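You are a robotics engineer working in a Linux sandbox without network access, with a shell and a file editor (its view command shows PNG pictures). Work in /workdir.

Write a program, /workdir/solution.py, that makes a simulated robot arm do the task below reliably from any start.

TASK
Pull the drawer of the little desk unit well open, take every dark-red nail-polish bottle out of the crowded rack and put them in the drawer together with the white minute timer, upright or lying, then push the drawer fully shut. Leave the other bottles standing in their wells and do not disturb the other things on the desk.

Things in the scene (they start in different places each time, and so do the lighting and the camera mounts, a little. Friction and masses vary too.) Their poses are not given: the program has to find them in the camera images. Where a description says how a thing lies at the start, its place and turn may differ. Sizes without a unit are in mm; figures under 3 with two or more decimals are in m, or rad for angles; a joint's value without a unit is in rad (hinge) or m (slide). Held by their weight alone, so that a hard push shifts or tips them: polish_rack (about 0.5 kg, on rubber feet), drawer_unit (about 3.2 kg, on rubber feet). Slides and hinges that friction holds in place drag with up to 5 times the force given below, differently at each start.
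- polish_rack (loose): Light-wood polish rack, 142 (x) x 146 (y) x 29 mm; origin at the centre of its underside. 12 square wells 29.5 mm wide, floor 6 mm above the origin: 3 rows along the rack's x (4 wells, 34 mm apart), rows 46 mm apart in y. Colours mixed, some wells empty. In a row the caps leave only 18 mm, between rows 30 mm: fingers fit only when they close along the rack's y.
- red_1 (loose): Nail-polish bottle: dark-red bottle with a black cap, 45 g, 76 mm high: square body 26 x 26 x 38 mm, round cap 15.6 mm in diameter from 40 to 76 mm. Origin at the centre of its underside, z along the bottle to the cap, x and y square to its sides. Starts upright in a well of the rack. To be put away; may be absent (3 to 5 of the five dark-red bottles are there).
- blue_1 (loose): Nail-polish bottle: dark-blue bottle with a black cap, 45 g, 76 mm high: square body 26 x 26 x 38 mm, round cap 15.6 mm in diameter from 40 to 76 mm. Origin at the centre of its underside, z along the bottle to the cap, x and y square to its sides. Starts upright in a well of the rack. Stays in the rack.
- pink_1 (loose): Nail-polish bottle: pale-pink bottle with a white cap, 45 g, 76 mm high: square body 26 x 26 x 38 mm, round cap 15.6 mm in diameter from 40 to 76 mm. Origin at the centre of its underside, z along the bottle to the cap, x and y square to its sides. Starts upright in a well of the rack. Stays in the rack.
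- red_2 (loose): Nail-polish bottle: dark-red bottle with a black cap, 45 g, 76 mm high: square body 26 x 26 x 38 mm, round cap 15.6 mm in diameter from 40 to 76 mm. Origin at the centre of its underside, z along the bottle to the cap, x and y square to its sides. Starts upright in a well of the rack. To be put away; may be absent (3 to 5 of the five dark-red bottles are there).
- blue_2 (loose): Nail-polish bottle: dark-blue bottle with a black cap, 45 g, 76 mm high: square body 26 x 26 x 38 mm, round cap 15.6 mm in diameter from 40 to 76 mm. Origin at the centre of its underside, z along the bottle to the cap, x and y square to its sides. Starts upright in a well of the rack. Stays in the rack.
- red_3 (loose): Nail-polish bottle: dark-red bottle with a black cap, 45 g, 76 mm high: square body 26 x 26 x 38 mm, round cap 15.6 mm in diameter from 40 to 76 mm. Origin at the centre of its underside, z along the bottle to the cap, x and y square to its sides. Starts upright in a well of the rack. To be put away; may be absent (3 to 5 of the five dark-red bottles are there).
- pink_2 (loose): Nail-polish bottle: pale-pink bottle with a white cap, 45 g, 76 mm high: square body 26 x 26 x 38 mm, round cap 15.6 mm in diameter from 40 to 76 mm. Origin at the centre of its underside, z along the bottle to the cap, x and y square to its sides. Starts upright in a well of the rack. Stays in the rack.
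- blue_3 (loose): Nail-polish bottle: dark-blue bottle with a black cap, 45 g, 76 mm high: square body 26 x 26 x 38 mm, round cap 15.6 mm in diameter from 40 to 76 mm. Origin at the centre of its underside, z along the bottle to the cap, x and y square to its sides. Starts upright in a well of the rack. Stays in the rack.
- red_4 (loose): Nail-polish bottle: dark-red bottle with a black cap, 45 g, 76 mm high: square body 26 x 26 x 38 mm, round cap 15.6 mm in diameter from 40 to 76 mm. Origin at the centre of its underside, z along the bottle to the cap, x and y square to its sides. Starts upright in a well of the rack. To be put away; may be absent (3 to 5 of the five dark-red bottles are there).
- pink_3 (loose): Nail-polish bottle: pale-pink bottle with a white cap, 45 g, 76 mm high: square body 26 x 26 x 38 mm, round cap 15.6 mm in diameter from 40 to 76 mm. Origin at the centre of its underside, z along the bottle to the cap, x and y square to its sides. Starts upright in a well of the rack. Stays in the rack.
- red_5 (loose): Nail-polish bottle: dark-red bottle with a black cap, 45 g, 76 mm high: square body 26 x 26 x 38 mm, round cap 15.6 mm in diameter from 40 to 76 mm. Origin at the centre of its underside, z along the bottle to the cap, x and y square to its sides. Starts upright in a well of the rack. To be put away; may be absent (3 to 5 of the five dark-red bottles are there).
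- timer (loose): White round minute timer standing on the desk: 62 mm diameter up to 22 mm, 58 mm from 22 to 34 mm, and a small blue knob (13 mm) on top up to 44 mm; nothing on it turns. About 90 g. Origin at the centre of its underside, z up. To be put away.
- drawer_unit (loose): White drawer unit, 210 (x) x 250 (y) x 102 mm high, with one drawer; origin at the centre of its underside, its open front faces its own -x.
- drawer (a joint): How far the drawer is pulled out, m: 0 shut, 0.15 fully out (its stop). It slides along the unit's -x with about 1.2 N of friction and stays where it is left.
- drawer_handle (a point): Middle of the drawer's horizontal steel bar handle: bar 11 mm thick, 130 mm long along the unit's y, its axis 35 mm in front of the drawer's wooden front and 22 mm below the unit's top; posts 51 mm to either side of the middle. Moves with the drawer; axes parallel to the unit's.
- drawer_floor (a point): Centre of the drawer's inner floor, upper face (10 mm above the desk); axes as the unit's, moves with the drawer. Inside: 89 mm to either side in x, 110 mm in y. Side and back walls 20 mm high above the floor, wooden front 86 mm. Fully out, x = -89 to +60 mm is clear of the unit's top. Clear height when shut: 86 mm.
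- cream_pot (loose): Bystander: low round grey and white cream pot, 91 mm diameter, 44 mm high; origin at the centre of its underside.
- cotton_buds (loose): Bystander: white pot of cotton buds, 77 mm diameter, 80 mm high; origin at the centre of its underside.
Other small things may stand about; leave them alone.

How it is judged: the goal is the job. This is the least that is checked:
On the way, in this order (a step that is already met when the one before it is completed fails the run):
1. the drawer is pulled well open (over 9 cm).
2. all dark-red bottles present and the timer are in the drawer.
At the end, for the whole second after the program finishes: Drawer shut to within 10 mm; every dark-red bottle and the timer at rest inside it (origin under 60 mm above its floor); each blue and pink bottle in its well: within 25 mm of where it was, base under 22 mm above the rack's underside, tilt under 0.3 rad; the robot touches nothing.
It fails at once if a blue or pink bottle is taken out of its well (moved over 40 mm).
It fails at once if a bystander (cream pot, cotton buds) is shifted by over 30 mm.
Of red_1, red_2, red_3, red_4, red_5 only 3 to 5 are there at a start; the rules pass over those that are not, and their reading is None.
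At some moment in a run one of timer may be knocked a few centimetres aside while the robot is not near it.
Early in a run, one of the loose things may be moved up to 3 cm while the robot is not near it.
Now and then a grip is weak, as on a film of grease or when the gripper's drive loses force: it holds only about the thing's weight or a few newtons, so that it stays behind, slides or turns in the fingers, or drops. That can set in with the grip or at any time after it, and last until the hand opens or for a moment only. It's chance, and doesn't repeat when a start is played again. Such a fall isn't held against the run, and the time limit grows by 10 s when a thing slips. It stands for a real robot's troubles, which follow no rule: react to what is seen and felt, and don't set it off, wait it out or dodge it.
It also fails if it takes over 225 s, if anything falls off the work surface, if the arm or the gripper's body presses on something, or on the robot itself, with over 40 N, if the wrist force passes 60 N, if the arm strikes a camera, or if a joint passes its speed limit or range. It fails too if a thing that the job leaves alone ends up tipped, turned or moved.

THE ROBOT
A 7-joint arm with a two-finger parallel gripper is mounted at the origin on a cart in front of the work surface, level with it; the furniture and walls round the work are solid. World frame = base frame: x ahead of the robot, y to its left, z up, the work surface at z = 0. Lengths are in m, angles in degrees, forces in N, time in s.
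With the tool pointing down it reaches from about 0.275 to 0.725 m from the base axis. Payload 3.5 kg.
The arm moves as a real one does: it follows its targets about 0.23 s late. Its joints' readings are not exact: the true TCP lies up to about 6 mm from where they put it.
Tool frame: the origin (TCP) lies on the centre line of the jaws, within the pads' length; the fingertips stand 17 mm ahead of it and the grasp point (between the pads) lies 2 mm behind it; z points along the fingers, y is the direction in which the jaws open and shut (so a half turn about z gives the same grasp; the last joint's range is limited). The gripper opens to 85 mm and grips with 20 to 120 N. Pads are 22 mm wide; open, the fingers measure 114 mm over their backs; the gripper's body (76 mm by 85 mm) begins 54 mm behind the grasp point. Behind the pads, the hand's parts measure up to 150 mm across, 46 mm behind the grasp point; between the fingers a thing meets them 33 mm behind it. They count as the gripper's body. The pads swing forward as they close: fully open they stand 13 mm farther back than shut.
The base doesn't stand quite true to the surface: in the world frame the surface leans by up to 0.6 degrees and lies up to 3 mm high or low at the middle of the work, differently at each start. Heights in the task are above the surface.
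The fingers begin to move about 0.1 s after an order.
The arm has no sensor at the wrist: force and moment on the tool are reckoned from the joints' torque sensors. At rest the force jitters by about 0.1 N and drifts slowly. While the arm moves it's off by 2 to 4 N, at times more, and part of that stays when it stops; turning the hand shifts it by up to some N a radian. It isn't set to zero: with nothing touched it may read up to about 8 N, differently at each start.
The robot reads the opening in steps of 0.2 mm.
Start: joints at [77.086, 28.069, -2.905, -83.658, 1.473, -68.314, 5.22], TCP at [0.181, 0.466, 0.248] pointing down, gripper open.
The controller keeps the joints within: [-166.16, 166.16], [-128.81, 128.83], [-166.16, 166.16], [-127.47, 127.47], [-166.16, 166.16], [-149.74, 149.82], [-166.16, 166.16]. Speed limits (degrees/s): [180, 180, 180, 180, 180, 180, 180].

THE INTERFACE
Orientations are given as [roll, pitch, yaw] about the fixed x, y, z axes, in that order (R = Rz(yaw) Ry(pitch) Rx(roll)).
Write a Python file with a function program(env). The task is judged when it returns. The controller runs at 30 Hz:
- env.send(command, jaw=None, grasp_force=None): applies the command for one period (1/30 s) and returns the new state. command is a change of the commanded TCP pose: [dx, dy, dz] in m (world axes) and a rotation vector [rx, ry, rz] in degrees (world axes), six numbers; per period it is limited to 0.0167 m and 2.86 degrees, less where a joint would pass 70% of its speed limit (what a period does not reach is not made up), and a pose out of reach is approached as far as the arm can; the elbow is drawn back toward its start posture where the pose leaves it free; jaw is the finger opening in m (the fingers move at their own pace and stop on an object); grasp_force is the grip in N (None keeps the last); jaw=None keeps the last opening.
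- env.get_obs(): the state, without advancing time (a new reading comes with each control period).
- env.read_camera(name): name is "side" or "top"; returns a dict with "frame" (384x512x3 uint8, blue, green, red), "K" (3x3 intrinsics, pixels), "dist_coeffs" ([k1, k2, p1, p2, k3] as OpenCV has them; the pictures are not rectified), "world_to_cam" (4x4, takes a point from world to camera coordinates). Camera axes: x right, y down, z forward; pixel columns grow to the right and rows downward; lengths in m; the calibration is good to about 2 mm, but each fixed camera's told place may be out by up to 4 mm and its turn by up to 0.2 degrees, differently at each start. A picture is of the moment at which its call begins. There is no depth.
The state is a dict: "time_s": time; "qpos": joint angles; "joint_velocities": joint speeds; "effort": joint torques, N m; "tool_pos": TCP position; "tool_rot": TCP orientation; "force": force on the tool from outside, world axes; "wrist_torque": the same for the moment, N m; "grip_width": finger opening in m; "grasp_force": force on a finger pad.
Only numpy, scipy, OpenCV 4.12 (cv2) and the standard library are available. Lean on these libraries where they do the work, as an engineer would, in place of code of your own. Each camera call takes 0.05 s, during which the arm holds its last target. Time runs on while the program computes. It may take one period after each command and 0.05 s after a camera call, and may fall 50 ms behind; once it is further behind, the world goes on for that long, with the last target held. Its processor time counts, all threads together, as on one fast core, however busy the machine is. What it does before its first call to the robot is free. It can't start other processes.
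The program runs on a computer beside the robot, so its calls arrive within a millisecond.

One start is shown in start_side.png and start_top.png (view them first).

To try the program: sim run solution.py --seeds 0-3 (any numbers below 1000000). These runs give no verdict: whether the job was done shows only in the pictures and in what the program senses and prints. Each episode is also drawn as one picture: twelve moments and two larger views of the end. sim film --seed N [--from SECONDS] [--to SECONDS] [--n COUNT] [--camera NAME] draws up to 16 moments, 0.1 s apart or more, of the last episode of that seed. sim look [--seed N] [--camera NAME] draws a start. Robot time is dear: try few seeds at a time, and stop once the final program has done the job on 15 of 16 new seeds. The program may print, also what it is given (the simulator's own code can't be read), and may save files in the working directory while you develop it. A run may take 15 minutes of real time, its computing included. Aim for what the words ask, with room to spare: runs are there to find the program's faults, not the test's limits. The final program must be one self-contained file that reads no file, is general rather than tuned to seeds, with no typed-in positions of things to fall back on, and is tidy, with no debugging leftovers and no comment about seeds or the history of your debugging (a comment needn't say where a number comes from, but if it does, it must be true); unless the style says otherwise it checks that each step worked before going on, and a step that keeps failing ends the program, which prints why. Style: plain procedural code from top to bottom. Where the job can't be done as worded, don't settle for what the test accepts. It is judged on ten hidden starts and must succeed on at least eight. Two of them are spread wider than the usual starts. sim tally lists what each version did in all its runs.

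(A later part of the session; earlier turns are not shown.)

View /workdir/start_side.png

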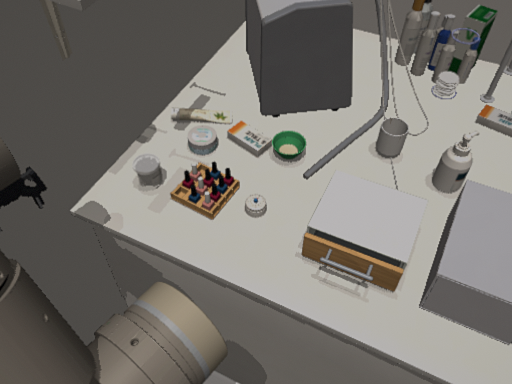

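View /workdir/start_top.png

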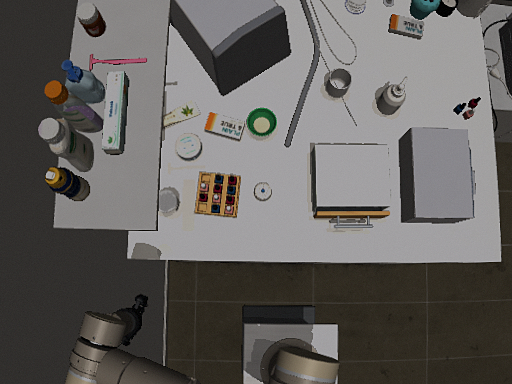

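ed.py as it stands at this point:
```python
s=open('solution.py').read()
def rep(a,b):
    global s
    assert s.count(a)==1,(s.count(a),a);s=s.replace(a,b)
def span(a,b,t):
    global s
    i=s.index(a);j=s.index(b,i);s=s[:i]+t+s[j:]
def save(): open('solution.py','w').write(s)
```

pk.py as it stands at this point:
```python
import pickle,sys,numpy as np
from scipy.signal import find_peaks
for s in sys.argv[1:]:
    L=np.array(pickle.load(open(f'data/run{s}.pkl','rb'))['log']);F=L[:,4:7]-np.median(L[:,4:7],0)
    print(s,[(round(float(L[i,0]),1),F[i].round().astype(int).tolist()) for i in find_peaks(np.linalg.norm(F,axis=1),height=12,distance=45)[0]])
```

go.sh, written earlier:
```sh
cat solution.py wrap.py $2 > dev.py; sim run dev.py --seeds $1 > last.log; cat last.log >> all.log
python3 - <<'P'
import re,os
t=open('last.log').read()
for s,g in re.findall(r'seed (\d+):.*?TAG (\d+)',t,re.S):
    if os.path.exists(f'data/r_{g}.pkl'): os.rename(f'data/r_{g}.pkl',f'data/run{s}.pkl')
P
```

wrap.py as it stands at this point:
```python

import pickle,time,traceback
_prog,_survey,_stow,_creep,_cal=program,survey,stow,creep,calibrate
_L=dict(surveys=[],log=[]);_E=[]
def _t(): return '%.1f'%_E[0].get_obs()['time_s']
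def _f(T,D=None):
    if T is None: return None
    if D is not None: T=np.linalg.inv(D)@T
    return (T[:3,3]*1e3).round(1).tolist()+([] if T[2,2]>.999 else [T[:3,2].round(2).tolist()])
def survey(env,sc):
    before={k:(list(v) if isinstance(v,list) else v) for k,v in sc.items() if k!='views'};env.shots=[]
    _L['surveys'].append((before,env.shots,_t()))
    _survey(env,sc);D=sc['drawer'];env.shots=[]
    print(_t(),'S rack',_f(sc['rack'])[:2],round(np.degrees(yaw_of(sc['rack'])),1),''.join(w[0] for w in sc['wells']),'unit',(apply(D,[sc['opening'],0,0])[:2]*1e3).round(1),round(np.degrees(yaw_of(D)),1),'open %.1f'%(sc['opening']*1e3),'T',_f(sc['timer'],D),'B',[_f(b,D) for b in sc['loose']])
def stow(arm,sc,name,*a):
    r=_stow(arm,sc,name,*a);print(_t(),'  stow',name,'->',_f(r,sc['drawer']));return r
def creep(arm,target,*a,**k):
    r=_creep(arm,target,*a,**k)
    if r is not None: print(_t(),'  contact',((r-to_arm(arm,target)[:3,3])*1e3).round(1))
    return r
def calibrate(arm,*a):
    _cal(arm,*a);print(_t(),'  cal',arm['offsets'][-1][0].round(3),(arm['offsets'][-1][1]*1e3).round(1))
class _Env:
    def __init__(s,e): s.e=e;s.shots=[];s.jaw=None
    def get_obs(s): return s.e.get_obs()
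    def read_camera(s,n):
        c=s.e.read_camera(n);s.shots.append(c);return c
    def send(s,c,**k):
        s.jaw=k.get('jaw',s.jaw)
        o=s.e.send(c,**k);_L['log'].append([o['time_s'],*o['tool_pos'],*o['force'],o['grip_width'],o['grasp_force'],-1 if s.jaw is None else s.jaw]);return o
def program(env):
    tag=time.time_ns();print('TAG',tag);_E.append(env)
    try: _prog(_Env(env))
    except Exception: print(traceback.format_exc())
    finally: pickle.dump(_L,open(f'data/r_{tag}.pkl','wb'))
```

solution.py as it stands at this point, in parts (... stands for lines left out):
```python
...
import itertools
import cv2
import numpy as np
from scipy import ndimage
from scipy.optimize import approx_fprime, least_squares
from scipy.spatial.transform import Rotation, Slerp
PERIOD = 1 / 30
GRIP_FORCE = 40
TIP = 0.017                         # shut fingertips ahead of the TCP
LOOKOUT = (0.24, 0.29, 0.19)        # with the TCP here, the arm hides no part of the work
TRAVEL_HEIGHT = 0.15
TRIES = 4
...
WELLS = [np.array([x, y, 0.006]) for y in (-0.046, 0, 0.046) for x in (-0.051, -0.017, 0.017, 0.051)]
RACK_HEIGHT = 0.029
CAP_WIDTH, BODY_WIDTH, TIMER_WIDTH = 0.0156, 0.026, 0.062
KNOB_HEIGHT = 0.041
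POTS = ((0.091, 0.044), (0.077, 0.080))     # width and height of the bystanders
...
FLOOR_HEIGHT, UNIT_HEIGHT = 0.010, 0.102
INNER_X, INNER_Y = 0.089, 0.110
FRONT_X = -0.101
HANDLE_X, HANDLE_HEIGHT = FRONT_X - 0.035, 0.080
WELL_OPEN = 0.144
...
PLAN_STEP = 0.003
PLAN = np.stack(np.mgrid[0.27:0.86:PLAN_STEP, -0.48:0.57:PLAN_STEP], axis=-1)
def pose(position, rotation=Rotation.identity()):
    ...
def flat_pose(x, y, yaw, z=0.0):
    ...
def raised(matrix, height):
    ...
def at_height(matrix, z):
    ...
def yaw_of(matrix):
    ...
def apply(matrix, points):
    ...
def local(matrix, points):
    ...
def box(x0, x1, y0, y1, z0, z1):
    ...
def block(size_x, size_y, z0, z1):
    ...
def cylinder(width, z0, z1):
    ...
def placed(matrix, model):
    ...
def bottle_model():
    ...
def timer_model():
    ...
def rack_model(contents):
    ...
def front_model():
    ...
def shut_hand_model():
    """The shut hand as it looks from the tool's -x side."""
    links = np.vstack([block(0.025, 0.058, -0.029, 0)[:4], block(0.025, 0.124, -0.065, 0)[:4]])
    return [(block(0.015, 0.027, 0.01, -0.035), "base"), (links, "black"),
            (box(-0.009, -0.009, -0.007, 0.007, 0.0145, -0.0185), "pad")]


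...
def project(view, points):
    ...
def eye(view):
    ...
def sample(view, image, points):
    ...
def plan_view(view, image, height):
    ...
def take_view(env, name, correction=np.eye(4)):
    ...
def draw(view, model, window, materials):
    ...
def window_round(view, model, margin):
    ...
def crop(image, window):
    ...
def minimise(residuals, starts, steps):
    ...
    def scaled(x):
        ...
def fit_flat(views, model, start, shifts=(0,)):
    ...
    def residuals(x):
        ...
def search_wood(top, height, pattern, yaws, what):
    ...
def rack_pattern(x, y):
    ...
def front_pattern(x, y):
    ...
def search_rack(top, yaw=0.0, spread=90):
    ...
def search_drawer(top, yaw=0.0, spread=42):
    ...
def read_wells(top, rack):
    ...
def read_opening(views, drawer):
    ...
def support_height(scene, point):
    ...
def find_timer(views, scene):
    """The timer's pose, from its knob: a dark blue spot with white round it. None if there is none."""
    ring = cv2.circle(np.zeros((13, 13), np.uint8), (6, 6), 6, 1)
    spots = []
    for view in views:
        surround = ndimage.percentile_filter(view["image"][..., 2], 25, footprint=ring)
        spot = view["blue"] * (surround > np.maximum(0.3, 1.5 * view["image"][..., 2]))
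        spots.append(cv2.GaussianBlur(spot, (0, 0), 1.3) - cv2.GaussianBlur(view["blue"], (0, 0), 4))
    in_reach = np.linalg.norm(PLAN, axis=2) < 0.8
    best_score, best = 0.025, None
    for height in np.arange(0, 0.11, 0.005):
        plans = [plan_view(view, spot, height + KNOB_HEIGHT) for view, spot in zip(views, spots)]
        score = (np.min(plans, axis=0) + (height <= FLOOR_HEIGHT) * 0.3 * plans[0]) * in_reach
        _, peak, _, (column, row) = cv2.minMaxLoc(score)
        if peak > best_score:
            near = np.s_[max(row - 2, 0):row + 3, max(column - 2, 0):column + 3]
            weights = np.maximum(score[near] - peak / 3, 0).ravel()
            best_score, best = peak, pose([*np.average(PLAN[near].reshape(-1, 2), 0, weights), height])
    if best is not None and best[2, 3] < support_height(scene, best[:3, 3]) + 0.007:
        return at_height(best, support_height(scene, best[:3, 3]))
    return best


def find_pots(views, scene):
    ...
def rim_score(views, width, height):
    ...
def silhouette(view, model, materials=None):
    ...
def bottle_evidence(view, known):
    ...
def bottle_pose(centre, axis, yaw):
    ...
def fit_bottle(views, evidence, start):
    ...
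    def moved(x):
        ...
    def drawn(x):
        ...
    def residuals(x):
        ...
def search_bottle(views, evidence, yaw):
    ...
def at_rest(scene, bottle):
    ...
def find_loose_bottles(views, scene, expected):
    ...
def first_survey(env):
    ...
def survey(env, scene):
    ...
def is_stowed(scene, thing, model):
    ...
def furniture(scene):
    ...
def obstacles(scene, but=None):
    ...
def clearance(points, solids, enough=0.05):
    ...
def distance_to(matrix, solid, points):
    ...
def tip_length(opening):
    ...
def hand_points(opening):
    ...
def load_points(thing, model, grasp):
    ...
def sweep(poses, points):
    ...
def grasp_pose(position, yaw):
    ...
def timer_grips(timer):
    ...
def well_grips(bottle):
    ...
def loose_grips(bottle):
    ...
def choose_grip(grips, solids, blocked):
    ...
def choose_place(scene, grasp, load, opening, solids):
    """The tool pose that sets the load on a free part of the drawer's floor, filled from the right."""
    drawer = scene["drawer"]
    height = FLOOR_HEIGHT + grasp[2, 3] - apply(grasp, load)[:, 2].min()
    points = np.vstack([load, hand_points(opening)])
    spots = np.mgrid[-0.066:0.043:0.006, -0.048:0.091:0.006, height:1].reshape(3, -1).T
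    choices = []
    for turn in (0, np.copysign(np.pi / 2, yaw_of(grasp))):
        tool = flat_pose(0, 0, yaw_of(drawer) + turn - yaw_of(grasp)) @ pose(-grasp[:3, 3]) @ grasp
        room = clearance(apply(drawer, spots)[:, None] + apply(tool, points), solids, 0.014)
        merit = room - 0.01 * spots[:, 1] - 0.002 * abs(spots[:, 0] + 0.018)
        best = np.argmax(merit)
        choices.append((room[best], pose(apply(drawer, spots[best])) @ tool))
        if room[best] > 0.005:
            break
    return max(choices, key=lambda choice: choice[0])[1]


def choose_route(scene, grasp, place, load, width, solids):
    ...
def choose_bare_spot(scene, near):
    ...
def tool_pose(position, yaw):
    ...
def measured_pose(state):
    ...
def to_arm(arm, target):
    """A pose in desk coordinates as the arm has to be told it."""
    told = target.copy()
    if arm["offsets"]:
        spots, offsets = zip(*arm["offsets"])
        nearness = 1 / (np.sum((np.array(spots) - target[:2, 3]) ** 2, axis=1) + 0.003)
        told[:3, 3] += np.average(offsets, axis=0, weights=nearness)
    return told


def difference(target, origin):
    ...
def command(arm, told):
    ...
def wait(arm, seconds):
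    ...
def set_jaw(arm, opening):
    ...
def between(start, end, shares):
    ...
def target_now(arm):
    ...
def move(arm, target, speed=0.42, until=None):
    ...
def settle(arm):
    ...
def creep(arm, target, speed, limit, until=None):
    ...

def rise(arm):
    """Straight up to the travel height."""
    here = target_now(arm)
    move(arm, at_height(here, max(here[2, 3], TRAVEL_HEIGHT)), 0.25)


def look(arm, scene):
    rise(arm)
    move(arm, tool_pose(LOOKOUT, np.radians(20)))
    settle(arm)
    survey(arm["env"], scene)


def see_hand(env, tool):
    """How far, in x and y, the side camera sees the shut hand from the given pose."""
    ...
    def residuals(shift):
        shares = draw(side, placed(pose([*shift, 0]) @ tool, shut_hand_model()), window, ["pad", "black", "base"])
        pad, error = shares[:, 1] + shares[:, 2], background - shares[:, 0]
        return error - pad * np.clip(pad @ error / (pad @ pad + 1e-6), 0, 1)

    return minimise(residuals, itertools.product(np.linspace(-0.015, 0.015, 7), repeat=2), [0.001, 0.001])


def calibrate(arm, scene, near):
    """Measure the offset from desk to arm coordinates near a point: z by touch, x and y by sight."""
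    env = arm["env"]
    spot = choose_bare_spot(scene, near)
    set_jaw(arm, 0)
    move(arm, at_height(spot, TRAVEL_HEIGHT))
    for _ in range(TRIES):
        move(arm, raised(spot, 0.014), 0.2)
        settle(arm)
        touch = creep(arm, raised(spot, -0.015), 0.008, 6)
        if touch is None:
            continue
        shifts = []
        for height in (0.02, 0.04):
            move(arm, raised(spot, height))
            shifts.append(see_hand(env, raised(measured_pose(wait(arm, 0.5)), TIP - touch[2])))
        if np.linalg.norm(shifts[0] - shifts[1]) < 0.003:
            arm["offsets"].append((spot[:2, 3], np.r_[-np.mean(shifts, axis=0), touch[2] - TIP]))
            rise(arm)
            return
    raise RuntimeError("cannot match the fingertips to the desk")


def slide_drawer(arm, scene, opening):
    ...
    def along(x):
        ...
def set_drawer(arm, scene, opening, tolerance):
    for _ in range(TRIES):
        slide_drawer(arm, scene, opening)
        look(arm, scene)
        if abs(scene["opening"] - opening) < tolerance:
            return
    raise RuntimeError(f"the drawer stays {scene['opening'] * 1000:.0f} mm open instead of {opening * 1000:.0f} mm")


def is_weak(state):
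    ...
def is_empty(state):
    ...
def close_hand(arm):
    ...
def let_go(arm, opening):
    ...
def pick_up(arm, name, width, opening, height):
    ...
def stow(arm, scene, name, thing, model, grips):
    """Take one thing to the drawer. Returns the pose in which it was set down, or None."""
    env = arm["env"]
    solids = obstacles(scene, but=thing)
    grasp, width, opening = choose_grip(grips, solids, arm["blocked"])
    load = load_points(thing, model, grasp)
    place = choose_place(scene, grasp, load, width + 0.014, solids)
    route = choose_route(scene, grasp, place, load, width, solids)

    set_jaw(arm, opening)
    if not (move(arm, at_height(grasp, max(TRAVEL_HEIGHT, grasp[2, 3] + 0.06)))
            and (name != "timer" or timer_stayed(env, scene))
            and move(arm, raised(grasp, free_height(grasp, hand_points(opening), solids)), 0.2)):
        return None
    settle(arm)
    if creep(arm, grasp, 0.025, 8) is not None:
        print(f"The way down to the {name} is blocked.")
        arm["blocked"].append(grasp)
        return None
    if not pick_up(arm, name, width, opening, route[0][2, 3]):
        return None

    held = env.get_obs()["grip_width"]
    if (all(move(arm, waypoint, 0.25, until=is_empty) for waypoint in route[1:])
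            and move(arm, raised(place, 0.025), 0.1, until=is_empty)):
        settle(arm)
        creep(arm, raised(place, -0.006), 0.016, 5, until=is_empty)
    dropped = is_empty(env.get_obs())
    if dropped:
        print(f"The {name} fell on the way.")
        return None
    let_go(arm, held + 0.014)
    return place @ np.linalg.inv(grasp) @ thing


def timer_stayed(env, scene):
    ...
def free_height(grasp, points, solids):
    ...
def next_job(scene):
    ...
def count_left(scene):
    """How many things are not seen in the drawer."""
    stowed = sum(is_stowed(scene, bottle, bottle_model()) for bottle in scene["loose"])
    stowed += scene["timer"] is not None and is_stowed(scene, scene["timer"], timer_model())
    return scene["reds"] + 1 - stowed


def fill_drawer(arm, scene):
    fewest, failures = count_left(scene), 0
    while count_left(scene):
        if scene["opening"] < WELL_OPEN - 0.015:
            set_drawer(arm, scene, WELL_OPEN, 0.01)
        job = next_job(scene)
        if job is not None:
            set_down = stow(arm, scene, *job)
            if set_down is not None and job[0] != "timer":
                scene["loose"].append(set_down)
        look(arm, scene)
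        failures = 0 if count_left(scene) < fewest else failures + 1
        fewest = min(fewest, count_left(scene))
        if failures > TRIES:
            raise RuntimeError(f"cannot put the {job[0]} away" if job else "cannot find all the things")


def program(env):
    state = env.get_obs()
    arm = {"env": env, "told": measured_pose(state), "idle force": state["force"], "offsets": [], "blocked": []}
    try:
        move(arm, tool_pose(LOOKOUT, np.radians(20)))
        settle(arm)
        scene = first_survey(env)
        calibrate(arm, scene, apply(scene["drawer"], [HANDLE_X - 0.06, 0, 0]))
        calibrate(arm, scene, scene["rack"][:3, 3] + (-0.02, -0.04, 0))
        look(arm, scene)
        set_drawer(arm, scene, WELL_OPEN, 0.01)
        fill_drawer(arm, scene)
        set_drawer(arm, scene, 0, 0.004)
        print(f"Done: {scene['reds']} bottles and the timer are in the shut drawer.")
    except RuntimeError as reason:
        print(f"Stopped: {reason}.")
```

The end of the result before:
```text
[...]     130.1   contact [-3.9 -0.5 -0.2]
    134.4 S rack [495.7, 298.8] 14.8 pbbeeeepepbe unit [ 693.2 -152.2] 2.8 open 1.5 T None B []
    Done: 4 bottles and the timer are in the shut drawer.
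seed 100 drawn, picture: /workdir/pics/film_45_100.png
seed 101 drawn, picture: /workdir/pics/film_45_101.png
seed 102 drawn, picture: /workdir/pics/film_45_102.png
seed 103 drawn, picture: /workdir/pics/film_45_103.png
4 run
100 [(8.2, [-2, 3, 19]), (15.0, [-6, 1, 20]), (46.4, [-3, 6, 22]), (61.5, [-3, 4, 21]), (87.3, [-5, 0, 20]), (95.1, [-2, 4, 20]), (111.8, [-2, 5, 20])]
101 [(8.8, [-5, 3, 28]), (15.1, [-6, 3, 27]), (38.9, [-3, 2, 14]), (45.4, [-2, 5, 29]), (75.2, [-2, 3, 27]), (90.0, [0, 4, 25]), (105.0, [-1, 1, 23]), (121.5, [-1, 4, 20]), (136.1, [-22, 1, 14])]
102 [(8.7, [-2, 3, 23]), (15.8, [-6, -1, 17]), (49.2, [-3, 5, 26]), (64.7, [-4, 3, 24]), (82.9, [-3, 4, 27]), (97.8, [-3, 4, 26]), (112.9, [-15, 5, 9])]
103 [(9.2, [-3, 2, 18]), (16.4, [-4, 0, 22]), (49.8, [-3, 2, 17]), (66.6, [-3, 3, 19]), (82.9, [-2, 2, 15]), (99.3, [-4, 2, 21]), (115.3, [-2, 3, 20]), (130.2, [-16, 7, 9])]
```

```bash
cd /workdir; export OPENBLAS_NUM_THREADS=1; python3 - <<'E'
from ed import *
rep("raised(place, -0.006), 0.016, 5","place, 0.018, 5")
rep("best_score, best = 0.025","best_score, best = 0.03")
rep("solids, 0.014)\n","solids, 0.011)\n")
rep("- 0.002 * abs(spots[:, 0] + 0.018)","+ 0.003 * spots[:, 0]")
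span("    links = np.vstack","\n\n# ----",'''    links = np.vstack([block(0.025, 0.058, -0.0305, 0)[:4], block(0.025, 0.124, -0.0665, 0)[:4]])
    return [(block(0.015, 0.027, 0.0085, -0.0365), "base"), (links, "black"),
            (box(-0.008, -0.008, -0.007, 0.007, 0.014, -0.019), "pad")]
''')
rep('''        job = next_job(scene)
''','''        job, rack = next_job(scene), scene["rack"]
''')
rep('''        look(arm, scene)
        failures =''','''        look(arm, scene)
        if job is not None and job[0] == "bottle":
            correct_aim(arm, rack, scene["rack"], job[1][:3, 3])
        failures =''')
rep('''def fill_drawer(''','''def correct_aim(arm, rack_before, rack_after, well):
    """If a grip has nudged the rack along the jaws, the hand was off to that side: aim the other way from now on."""
    jaws = rack_before[:3, 1]
    nudge = (apply(rack_after, local(rack_before, well)) - well) @ jaws
    if 0.0006 < abs(nudge) < 0.006:
        offset = (to_arm(arm, rack_after) - rack_after)[:3, 3]
        arm["offsets"]["wells"] = rack_after[:2, 3], offset - 1.3 * nudge * jaws


def fill_drawer(''')
rep('zip(*arm["offsets"])','zip(*arm["offsets"].values())')
rep('''arm["offsets"].append((spot[:2, 3], np.r_[-np.mean(shifts, axis=0), touch[2] - TIP]))''','''arm["offsets"][name] = spot[:2, 3], np.r_[-np.mean(shifts, axis=0), touch[2] - TIP]''')
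rep("def calibrate(arm, scene, near)","def calibrate(arm, scene, name, near)")
rep('"cannot match the fingertips to the desk"','f"cannot match the fingertips to the desk near the {name}"')
rep('calibrate(arm, scene, apply','calibrate(arm, scene, "drawer", apply');rep('calibrate(arm, scene, scene','calibrate(arm, scene, "rack", scene')
rep('"offsets": []','"offsets": {}')
save()
E
sed -i "s/arm\['offsets'\]\[-1\]/arm['offsets'][a[1]]/g" wrap.py
cat > drop.py <<'E'

_rng=np.random.default_rng();_send=_Env.send;_D=dict(n=0,at=None,back=None);_P,_PT,_LO,_HI=.5,.8,2.0,4.2
def _s(s,c,**k):
    o=s.get_obs();t=o['time_s']
    if k.get('jaw')==0 and t>30: _D['at']=t+_rng.uniform(_LO,_HI)+(o['grip_width']>.07)*_rng.uniform(0,1.2) if _rng.random()<(_PT if o['grip_width']>.07 and not _D['n'] else _P) and _D['n']<3 else None
    elif 'jaw' in k: _D['at']=_D['back']=None
    elif _D['at'] and t>_D['at'] and o['grip_width']>.008:
        k=dict(jaw=o['grip_width']+.004);_D.update(at=None,back=t+.27,n=_D['n']+1);print('%.1f  INJECT'%t,o['tool_pos'].round(3))
    elif _D['back'] and t>_D['back']: k=dict(jaw=0);_D['back']=None
    return _send(s,c,**k)
_Env.send=_s
E
sh go.sh 104-107 drop.py; cut -c1-300 last.log | grep -v -e TAG -e cal; python3 pk.py 104 105 106 107
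```

```text
seed 104: ran (81.31 s, 4.51 s of it while the program computed)
  peaks (forces smoothed over 0.04 s; joint_speed as a share of its limit): {'wrist_N': 21.87, 'joint_speed': 0.69}
  printed:
    3.4 S rack [528.4, 249.0] -15.1 prbprperbebe unit [ 640.  -155.2] -1.6 open 15.5 T [33.0, 237.0, 0.0] B []
    8.6   contact [-0.5 -0.1 14.9]
    15.3   contact [-0.4 -0.8 16.1]
    20.1 S rack [528.0, 249.0] -15.1 prbprperbebe unit [ 640.  -155.4] -1.6 open 15.5 T [32.7, 237.3, 0.0] B []
    33.8 S rack [528.0, 249.0] -15.1 prbprperbebe unit [ 640.9 -154.9] -1.6 open 145.5 T [98.7, 274.6, 0.0] B []
    42.0  INJECT [ 0.494 -0.059  0.079]
    The timer fell on the way.
    42.8   stow timer -> None
    46.7 S rack [528.1, 248.9] -15.1 prbprperbebe unit [ 640.3 -155.2] -1.6 open 145.0 T [-7.1, 47.8, 10.0] B []
    52.5  INJECT [0.508 0.207 0.154]
    The bottle fell on the way.
    53.0   stow bottle -> None
    55.5 S rack [528.5, 248.6] -15.1 prbprperbebe unit [ 640.3 -155.2] -1.6 open 145.0 T [-7.2, 47.8, 10.0] B []
    58.8   contact [ 0.7 -0.1 11.6]
    The way down to the bottle is blocked.
    58.8   stow bottle -> None
    61.6 S rack [528.1, 248.9] -15.1 prbprperbebe unit [ 640.3 -155.2] -1.6 open 145.0 T [-7.2, 47.7, 10.0] B []
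    65.0   contact [ 0.8 -0.1 11.8]
    The way down to the bottle is blocked.
    65.0   stow bottle -> None
    67.7 S rack [528.1, 248.9] -15.1 prbprperbebe unit [ 640.3 -155.2] -1.6 open 145.0 T [-7.1, 47.8, 10.0] B []
    71.1   contact [ 0.6 -0.1 11.6]
    The way down to the bottle is blocked.
    71.1   stow bottle -> None
    73.8 S rack [528.2, 248.7] -15.2 prbprperbebe unit [ 640.8 -155.2] -1.6 open 145.5 T [-7.2, 47.8, 10.0] B []
    77.3   contact [0.4 0.  3.9]
    The way down to the bottle is blocked.
    77.3   stow bottle -> None
    80.0 S rack [528.5, 248.6] -15.1 prbprperbebe unit [ 640.8 -155. ] -1.6 open 145.5 T [-7.2, 47.7, 10.0] B []
    Stopped: cannot put the bottle away.
seed 105: ran (162.16 s, 6.89 s of it while the program computed)
  peaks (forces smoothed over 0.04 s; joint_speed as a share of its limit): {'wrist_N': 43.76, 'joint_speed': 0.69}
  printed:
    3.0 S rack [512.6, 185.4] 0.7 ppbrberrbpre unit [ 632.2 -177.7] 0.8 open 11.5 T [9.1, 200.5, 0.0] B []
    7.7   contact [-0.5 -0.2 19.9]
    14.6   contact [ 0.2  0.1 14.7]
    19.5 S rack [512.6, 185.5] 0.7 ppbrberrbpre unit [ 632.2 -177.6] 0.8 open 11.5 T [9.2, 200.4, 0.0] B []
    33.5 S rack [512.6, 185.5] 0.7 ppbrberrbpre unit [ 632.4 -177.4] 0.7 open 144.5 T [141.6, 200.2, 0.0] B []
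    41.4  INJECT [0.488 0.021 0.084]
    The timer fell on the way.
    42.2   stow timer -> None
    45.7 S rack [512.6, 185.4] 0.7 ppbrberrbpre unit [ 632.4 -177.4] 0.7 open 144.5 T [-43.2, 255.3, 0.0] B []
    53.5  INJECT [ 0.482 -0.186  0.081]
    The timer fell on the way.
    55.0   stow timer -> None
    The hand bumped into something.
    The hand bumped into something.
    57.0 S rack [512.4, 185.4] 0.7 ppbrberrbpre unit [660.3 142.3] 1.4 open 118.0 T None B []
    The hand bumped into something.
    The hand bumped into something.
    79.4 S rack [512.6, 185.5] 0.7 ppbrberrbpre unit [ 632.3 -177.3] 0.7 open 150.5 T [-31.7, 2.8, 10.0] B []
    87.7  INJECT [ 0.488 -0.117  0.177]
    The bottle fell on the way.
    88.2   stow bottle -> None
    91.8 S rack [512.6, 185.5] 0.7 ppbeberrbpre unit [ 632.8 -177.3] 0.7 open 151.0 T [-31.7, 2.8, 10.0] B [[17.6, 33.1, 23.0, [-0.25, 0.97, -0.0]]]
    104.4   stow bottle -> [30.0, -48.0, 10.0]
    108.4 S rack [512.5, 185.5] 0.7 ppbebeerbpre unit [ 632.8 -177.4] 0.7 open 151.0 T [-31.8, 2.9, 10.0] B [[17.6, 33.4, 23.0, [-0.25, 0.97, 0.0]], [29.0, -48.0, 21.2, [0.07, 0.02, 1.0]]]
    117.0   contact [-0.2  0.1  9.8]
    117.5   stow fallen bottle -> [25.7, -49.6, 11.2, [0.07, 0.02, 1.0]]
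    121.5 S rack [512.5, 185.4] 0.7 ppbebeerbpre unit [ 632.8 -177.3] 0.7 open 151.0 T [-31.7, 2.8, 10.0] B [[18.0, 33.5, 23.0, [-0.26, 0.97, -0.0]], [27.0, -49.2, 20.1, [0.1, 0.03, 0.99]]]
    130.2   contact [-0.2 -0.   8.1]
    130.7   stow fallen bottle -> [23.8, -49.8, 11.6, [0.1, 0.03, 0.99]]
    134.7 S rack [512.5, 185.4] 0.6 ppbebeerbpre unit [ 632.8 -177.4] 0.7 open 151.0 T [-31.7, 2.8, 10.0] B [[18.0, 33.6, 23.0, [-0.25, 0.97, -0.0]], [22.3, -49.2, 20.9, [0.17, 0.03, 0.99]]]
    143.4   contact [-0.2  0.   8. ]
    143.9   stow fallen bottle -> [19.4, -50.2, 12.6, [0.17, 0.03, 0.99]]
    147.8 S rack [512.5, 185.4] 0.7 ppbebeerbpre unit [ 632.3 -177.4] 0.7 open 150.5 T [-31.8, 2.8, 10.0] B [[18.0, 33.5, 23.0, [-0.25, 0.97, 0.0]], [18.5, -49.3, 21.7, [0.23, 0.04, 0.97]]]
    156.4   contact [-0.1 -0.1  7.6]
    157.0   stow fallen bottle -> [15.2, -51.0, 13.6, [0.23, 0.05, 0.97]]
    160.8 S rack [512.6, 185.5] 0.7 ppbebeerbpre unit [ 632.8 -177.2] 0.7 open 151.0 T [-31.7, 2.7, 10.0] B [[17.7, 33.4, 23.0, [-0.25, 0.97, -0.0]], [17.1, -49.5, 20.3, [0.27, 0.05, 0.96]]]
    Stopped: cannot put the fallen bottle away.
seed 106: stopped at 44.16 s: the force at the wrist passed 60 N (44.16 s, 1.86 s of it while the program computed)
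  peaks (forces smoothed over 0.04 s; joint_speed as a share of its limit): {'wrist_N': 61.96, 'joint_speed': 0.66}
  printed:
    3.4 S rack [524.3, 295.9] -1.1 prebprprbrbe unit [ 693.  -177.8] -5.1 open 8.5 T [-104.1, 334.4, 0.0] B []
    8.9   contact [-0.4 -0.3 13.9]
    15.8   contact [ 0.7  0.5 16.2]
    20.4 S rack [524.4, 295.9] -1.1 prebprprbrbe unit [ 692.9 -178.1] -5.2 open 8.5 T [-104.4, 334.5, 0.0] B []
    34.2 S rack [524.3, 295.9] -1.1 prebprprbrbe unit [ 694.2 -178.2] -5.2 open 145.0 T [30.7, 335.0, 0.0] B []
    42.7  INJECT [ 0.559 -0.156  0.078]
seed 107: ran (163.15 s, 6.75 s of it while the program computed)
  peaks (forces smoothed over 0.04 s; joint_speed as a share of its limit): {'wrist_N': 20.34, 'joint_speed': 0.7}
  printed:
    3.2 S rack [466.5, 308.8] 9.8 rrrbbepbprpe unit [ 637.7 -154.7] 8.8 open 20.0 T [108.9, 198.3, 0.0] B []
    8.3   contact [-0.5 -0.3 17.3]
    15.6   contact [ 0.6  0.5 13.8]
    20.4 S rack [466.4, 308.8] 9.9 rrrbbepbprpe unit [ 637.7 -154.6] 8.8 open 20.0 T [125.8, 160.4, 0.0] B []
    34.2 S rack [466.2, 308.8] 9.8 rrrbbepbprpe unit [ 637.8 -154.4] 8.7 open 144.5 T [249.9, 160.3, 0.0] B []
    43.0  INJECT [ 0.6   -0.121  0.153]
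    The timer fell on the way.
    43.8   stow timer -> None
    47.2 S rack [466.4, 308.8] 9.9 rrrbbepbprpe unit [ 637.8 -154.5] 8.7 open 144.5 T [75.0, 19.8, 102.0] B []
    58.0   contact [ 0.  -0.   0.4]
    58.5   stow timer -> [0.0, -42.0, 10.0]
    62.6 S rack [466.4, 308.8] 9.8 rrrbbepbprpe unit [ 637.8 -154.5] 8.7 open 144.5 T [-0.1, -41.1, 10.0] B []
    68.4  INJECT [0.429 0.247 0.134]
    The bottle fell on the way.
    68.9   stow bottle -> None
    71.4 S rack [466.4, 308.1] 10.1 errbbepbprpe unit [ 637.8 -154.5] 8.7 open 144.5 T [-0.1, -41.1, 10.0] B [[-17.1, 346.5, 13.0, [0.22, -0.98, 0.0]]]
    79.0  INJECT [0.443 0.094 0.077]
    The fallen bottle fell on the way.
    79.5   stow fallen bottle -> None
    83.0 S rack [466.3, 308.0] 10.0 errbbepbprpe unit [ 637.8 -154.4] 8.7 open 144.5 T [-0.2, -41.1, 10.0] B [[-53.4, 244.7, 13.0, [0.21, -0.98, -0.0]]]
    95.5   stow fallen bottle -> [-52.0, 30.0, 23.0, [1.0, -0.0, -0.0]]
    99.2 S rack [466.4, 308.0] 10.0 errbbepbprpe unit [ 637.9 -154.5] 8.7 open 144.5 T [-0.2, -41.1, 10.0] B [[-53.8, 29.8, 23.0, [1.0, 0.01, -0.0]]]
    111.2   stow bottle -> [-60.0, -48.0, 10.0]
    115.0 S rack [466.3, 308.0] 10.0 eerbbepbprpe unit [ 637.9 -154.3] 8.7 open 144.5 T [-0.2, -41.2, 10.0] B [[-54.7, 29.7, 23.0, [1.0, 0.02, 0.0]], [-58.2, -48.1, 10.0]]
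    126.4   stow bottle -> [24.0, 60.0, 10.0]
    130.2 S rack [466.4, 308.0] 10.0 eeebbepbprpe unit [ 637.9 -154.3] 8.7 open 144.5 T [-0.2, -41.2, 10.0] B [[-54.8, 29.6, 23.0, [1.0, 0.02, 0.0]], [-57.0, -48.2, 10.0], [26.7, 60.9, 10.0]]
    142.7   stow bottle -> [-12.0, 72.0, 10.0]
    146.2 S rack [466.3, 307.9] 10.0 eeebbepbpepe unit [ 637.9 -154.4] 8.7 open 144.5 T [-0.2, -41.2, 10.0] B [[-54.4, 29.6, 23.0, [1.0, 0.02, -0.0]], [-55.8, -48.0, 10.0], [26.9, 60.5, 10.0], [-8.6, 72.6, 10.0]]
    157.4   contact [-4.6  0.1 -0.6]
    161.8 S rack [466.2, 307.7] 9.9 eeebbepbpepe unit [ 637.9 -154.8] 8.7 open 1.5 T None B []
    Done: 4 bottles and the timer are in the shut drawer.
seed 104 drawn, picture: /workdir/pics/film_49_104.png
seed 105 drawn, picture: /workdir/pics/film_49_105.png
seed 106 drawn, picture: /workdir/pics/film_49_106.png
seed 107 drawn, picture: /workdir/pics/film_49_107.png
4 run
104 [(8.7, [-3, 3, 22]), (15.4, [-4, 1, 18]), (58.9, [-1, 0, 20]), (65.0, [-1, 0, 20]), (71.1, [-4, 2, 21]), (77.4, [-4, 0, 23])]
105 [(7.8, [-2, 5, 24]), (14.7, [-7, 4, 24]), (55.1, [1, 1, 44]), (58.6, [0, 1, 26]), (117.0, [-2, 2, 21]), (130.2, [-3, 2, 21]), (143.4, [-2, 1, 20]), (156.5, [-2, 1, 22])]
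106 [(9.0, [-3, 4, 19]), (15.9, [-6, 1, 21]), (44.1, [-4, 14, 62])]
107 [(8.4, [-3, 3, 22]), (15.7, [-3, 1, 20]), (52.7, [-4, 2, 13]), (76.9, [-4, 4, 13]), (88.7, [-2, 5, 15]), (157.4, [-12, -3, 9])]
```

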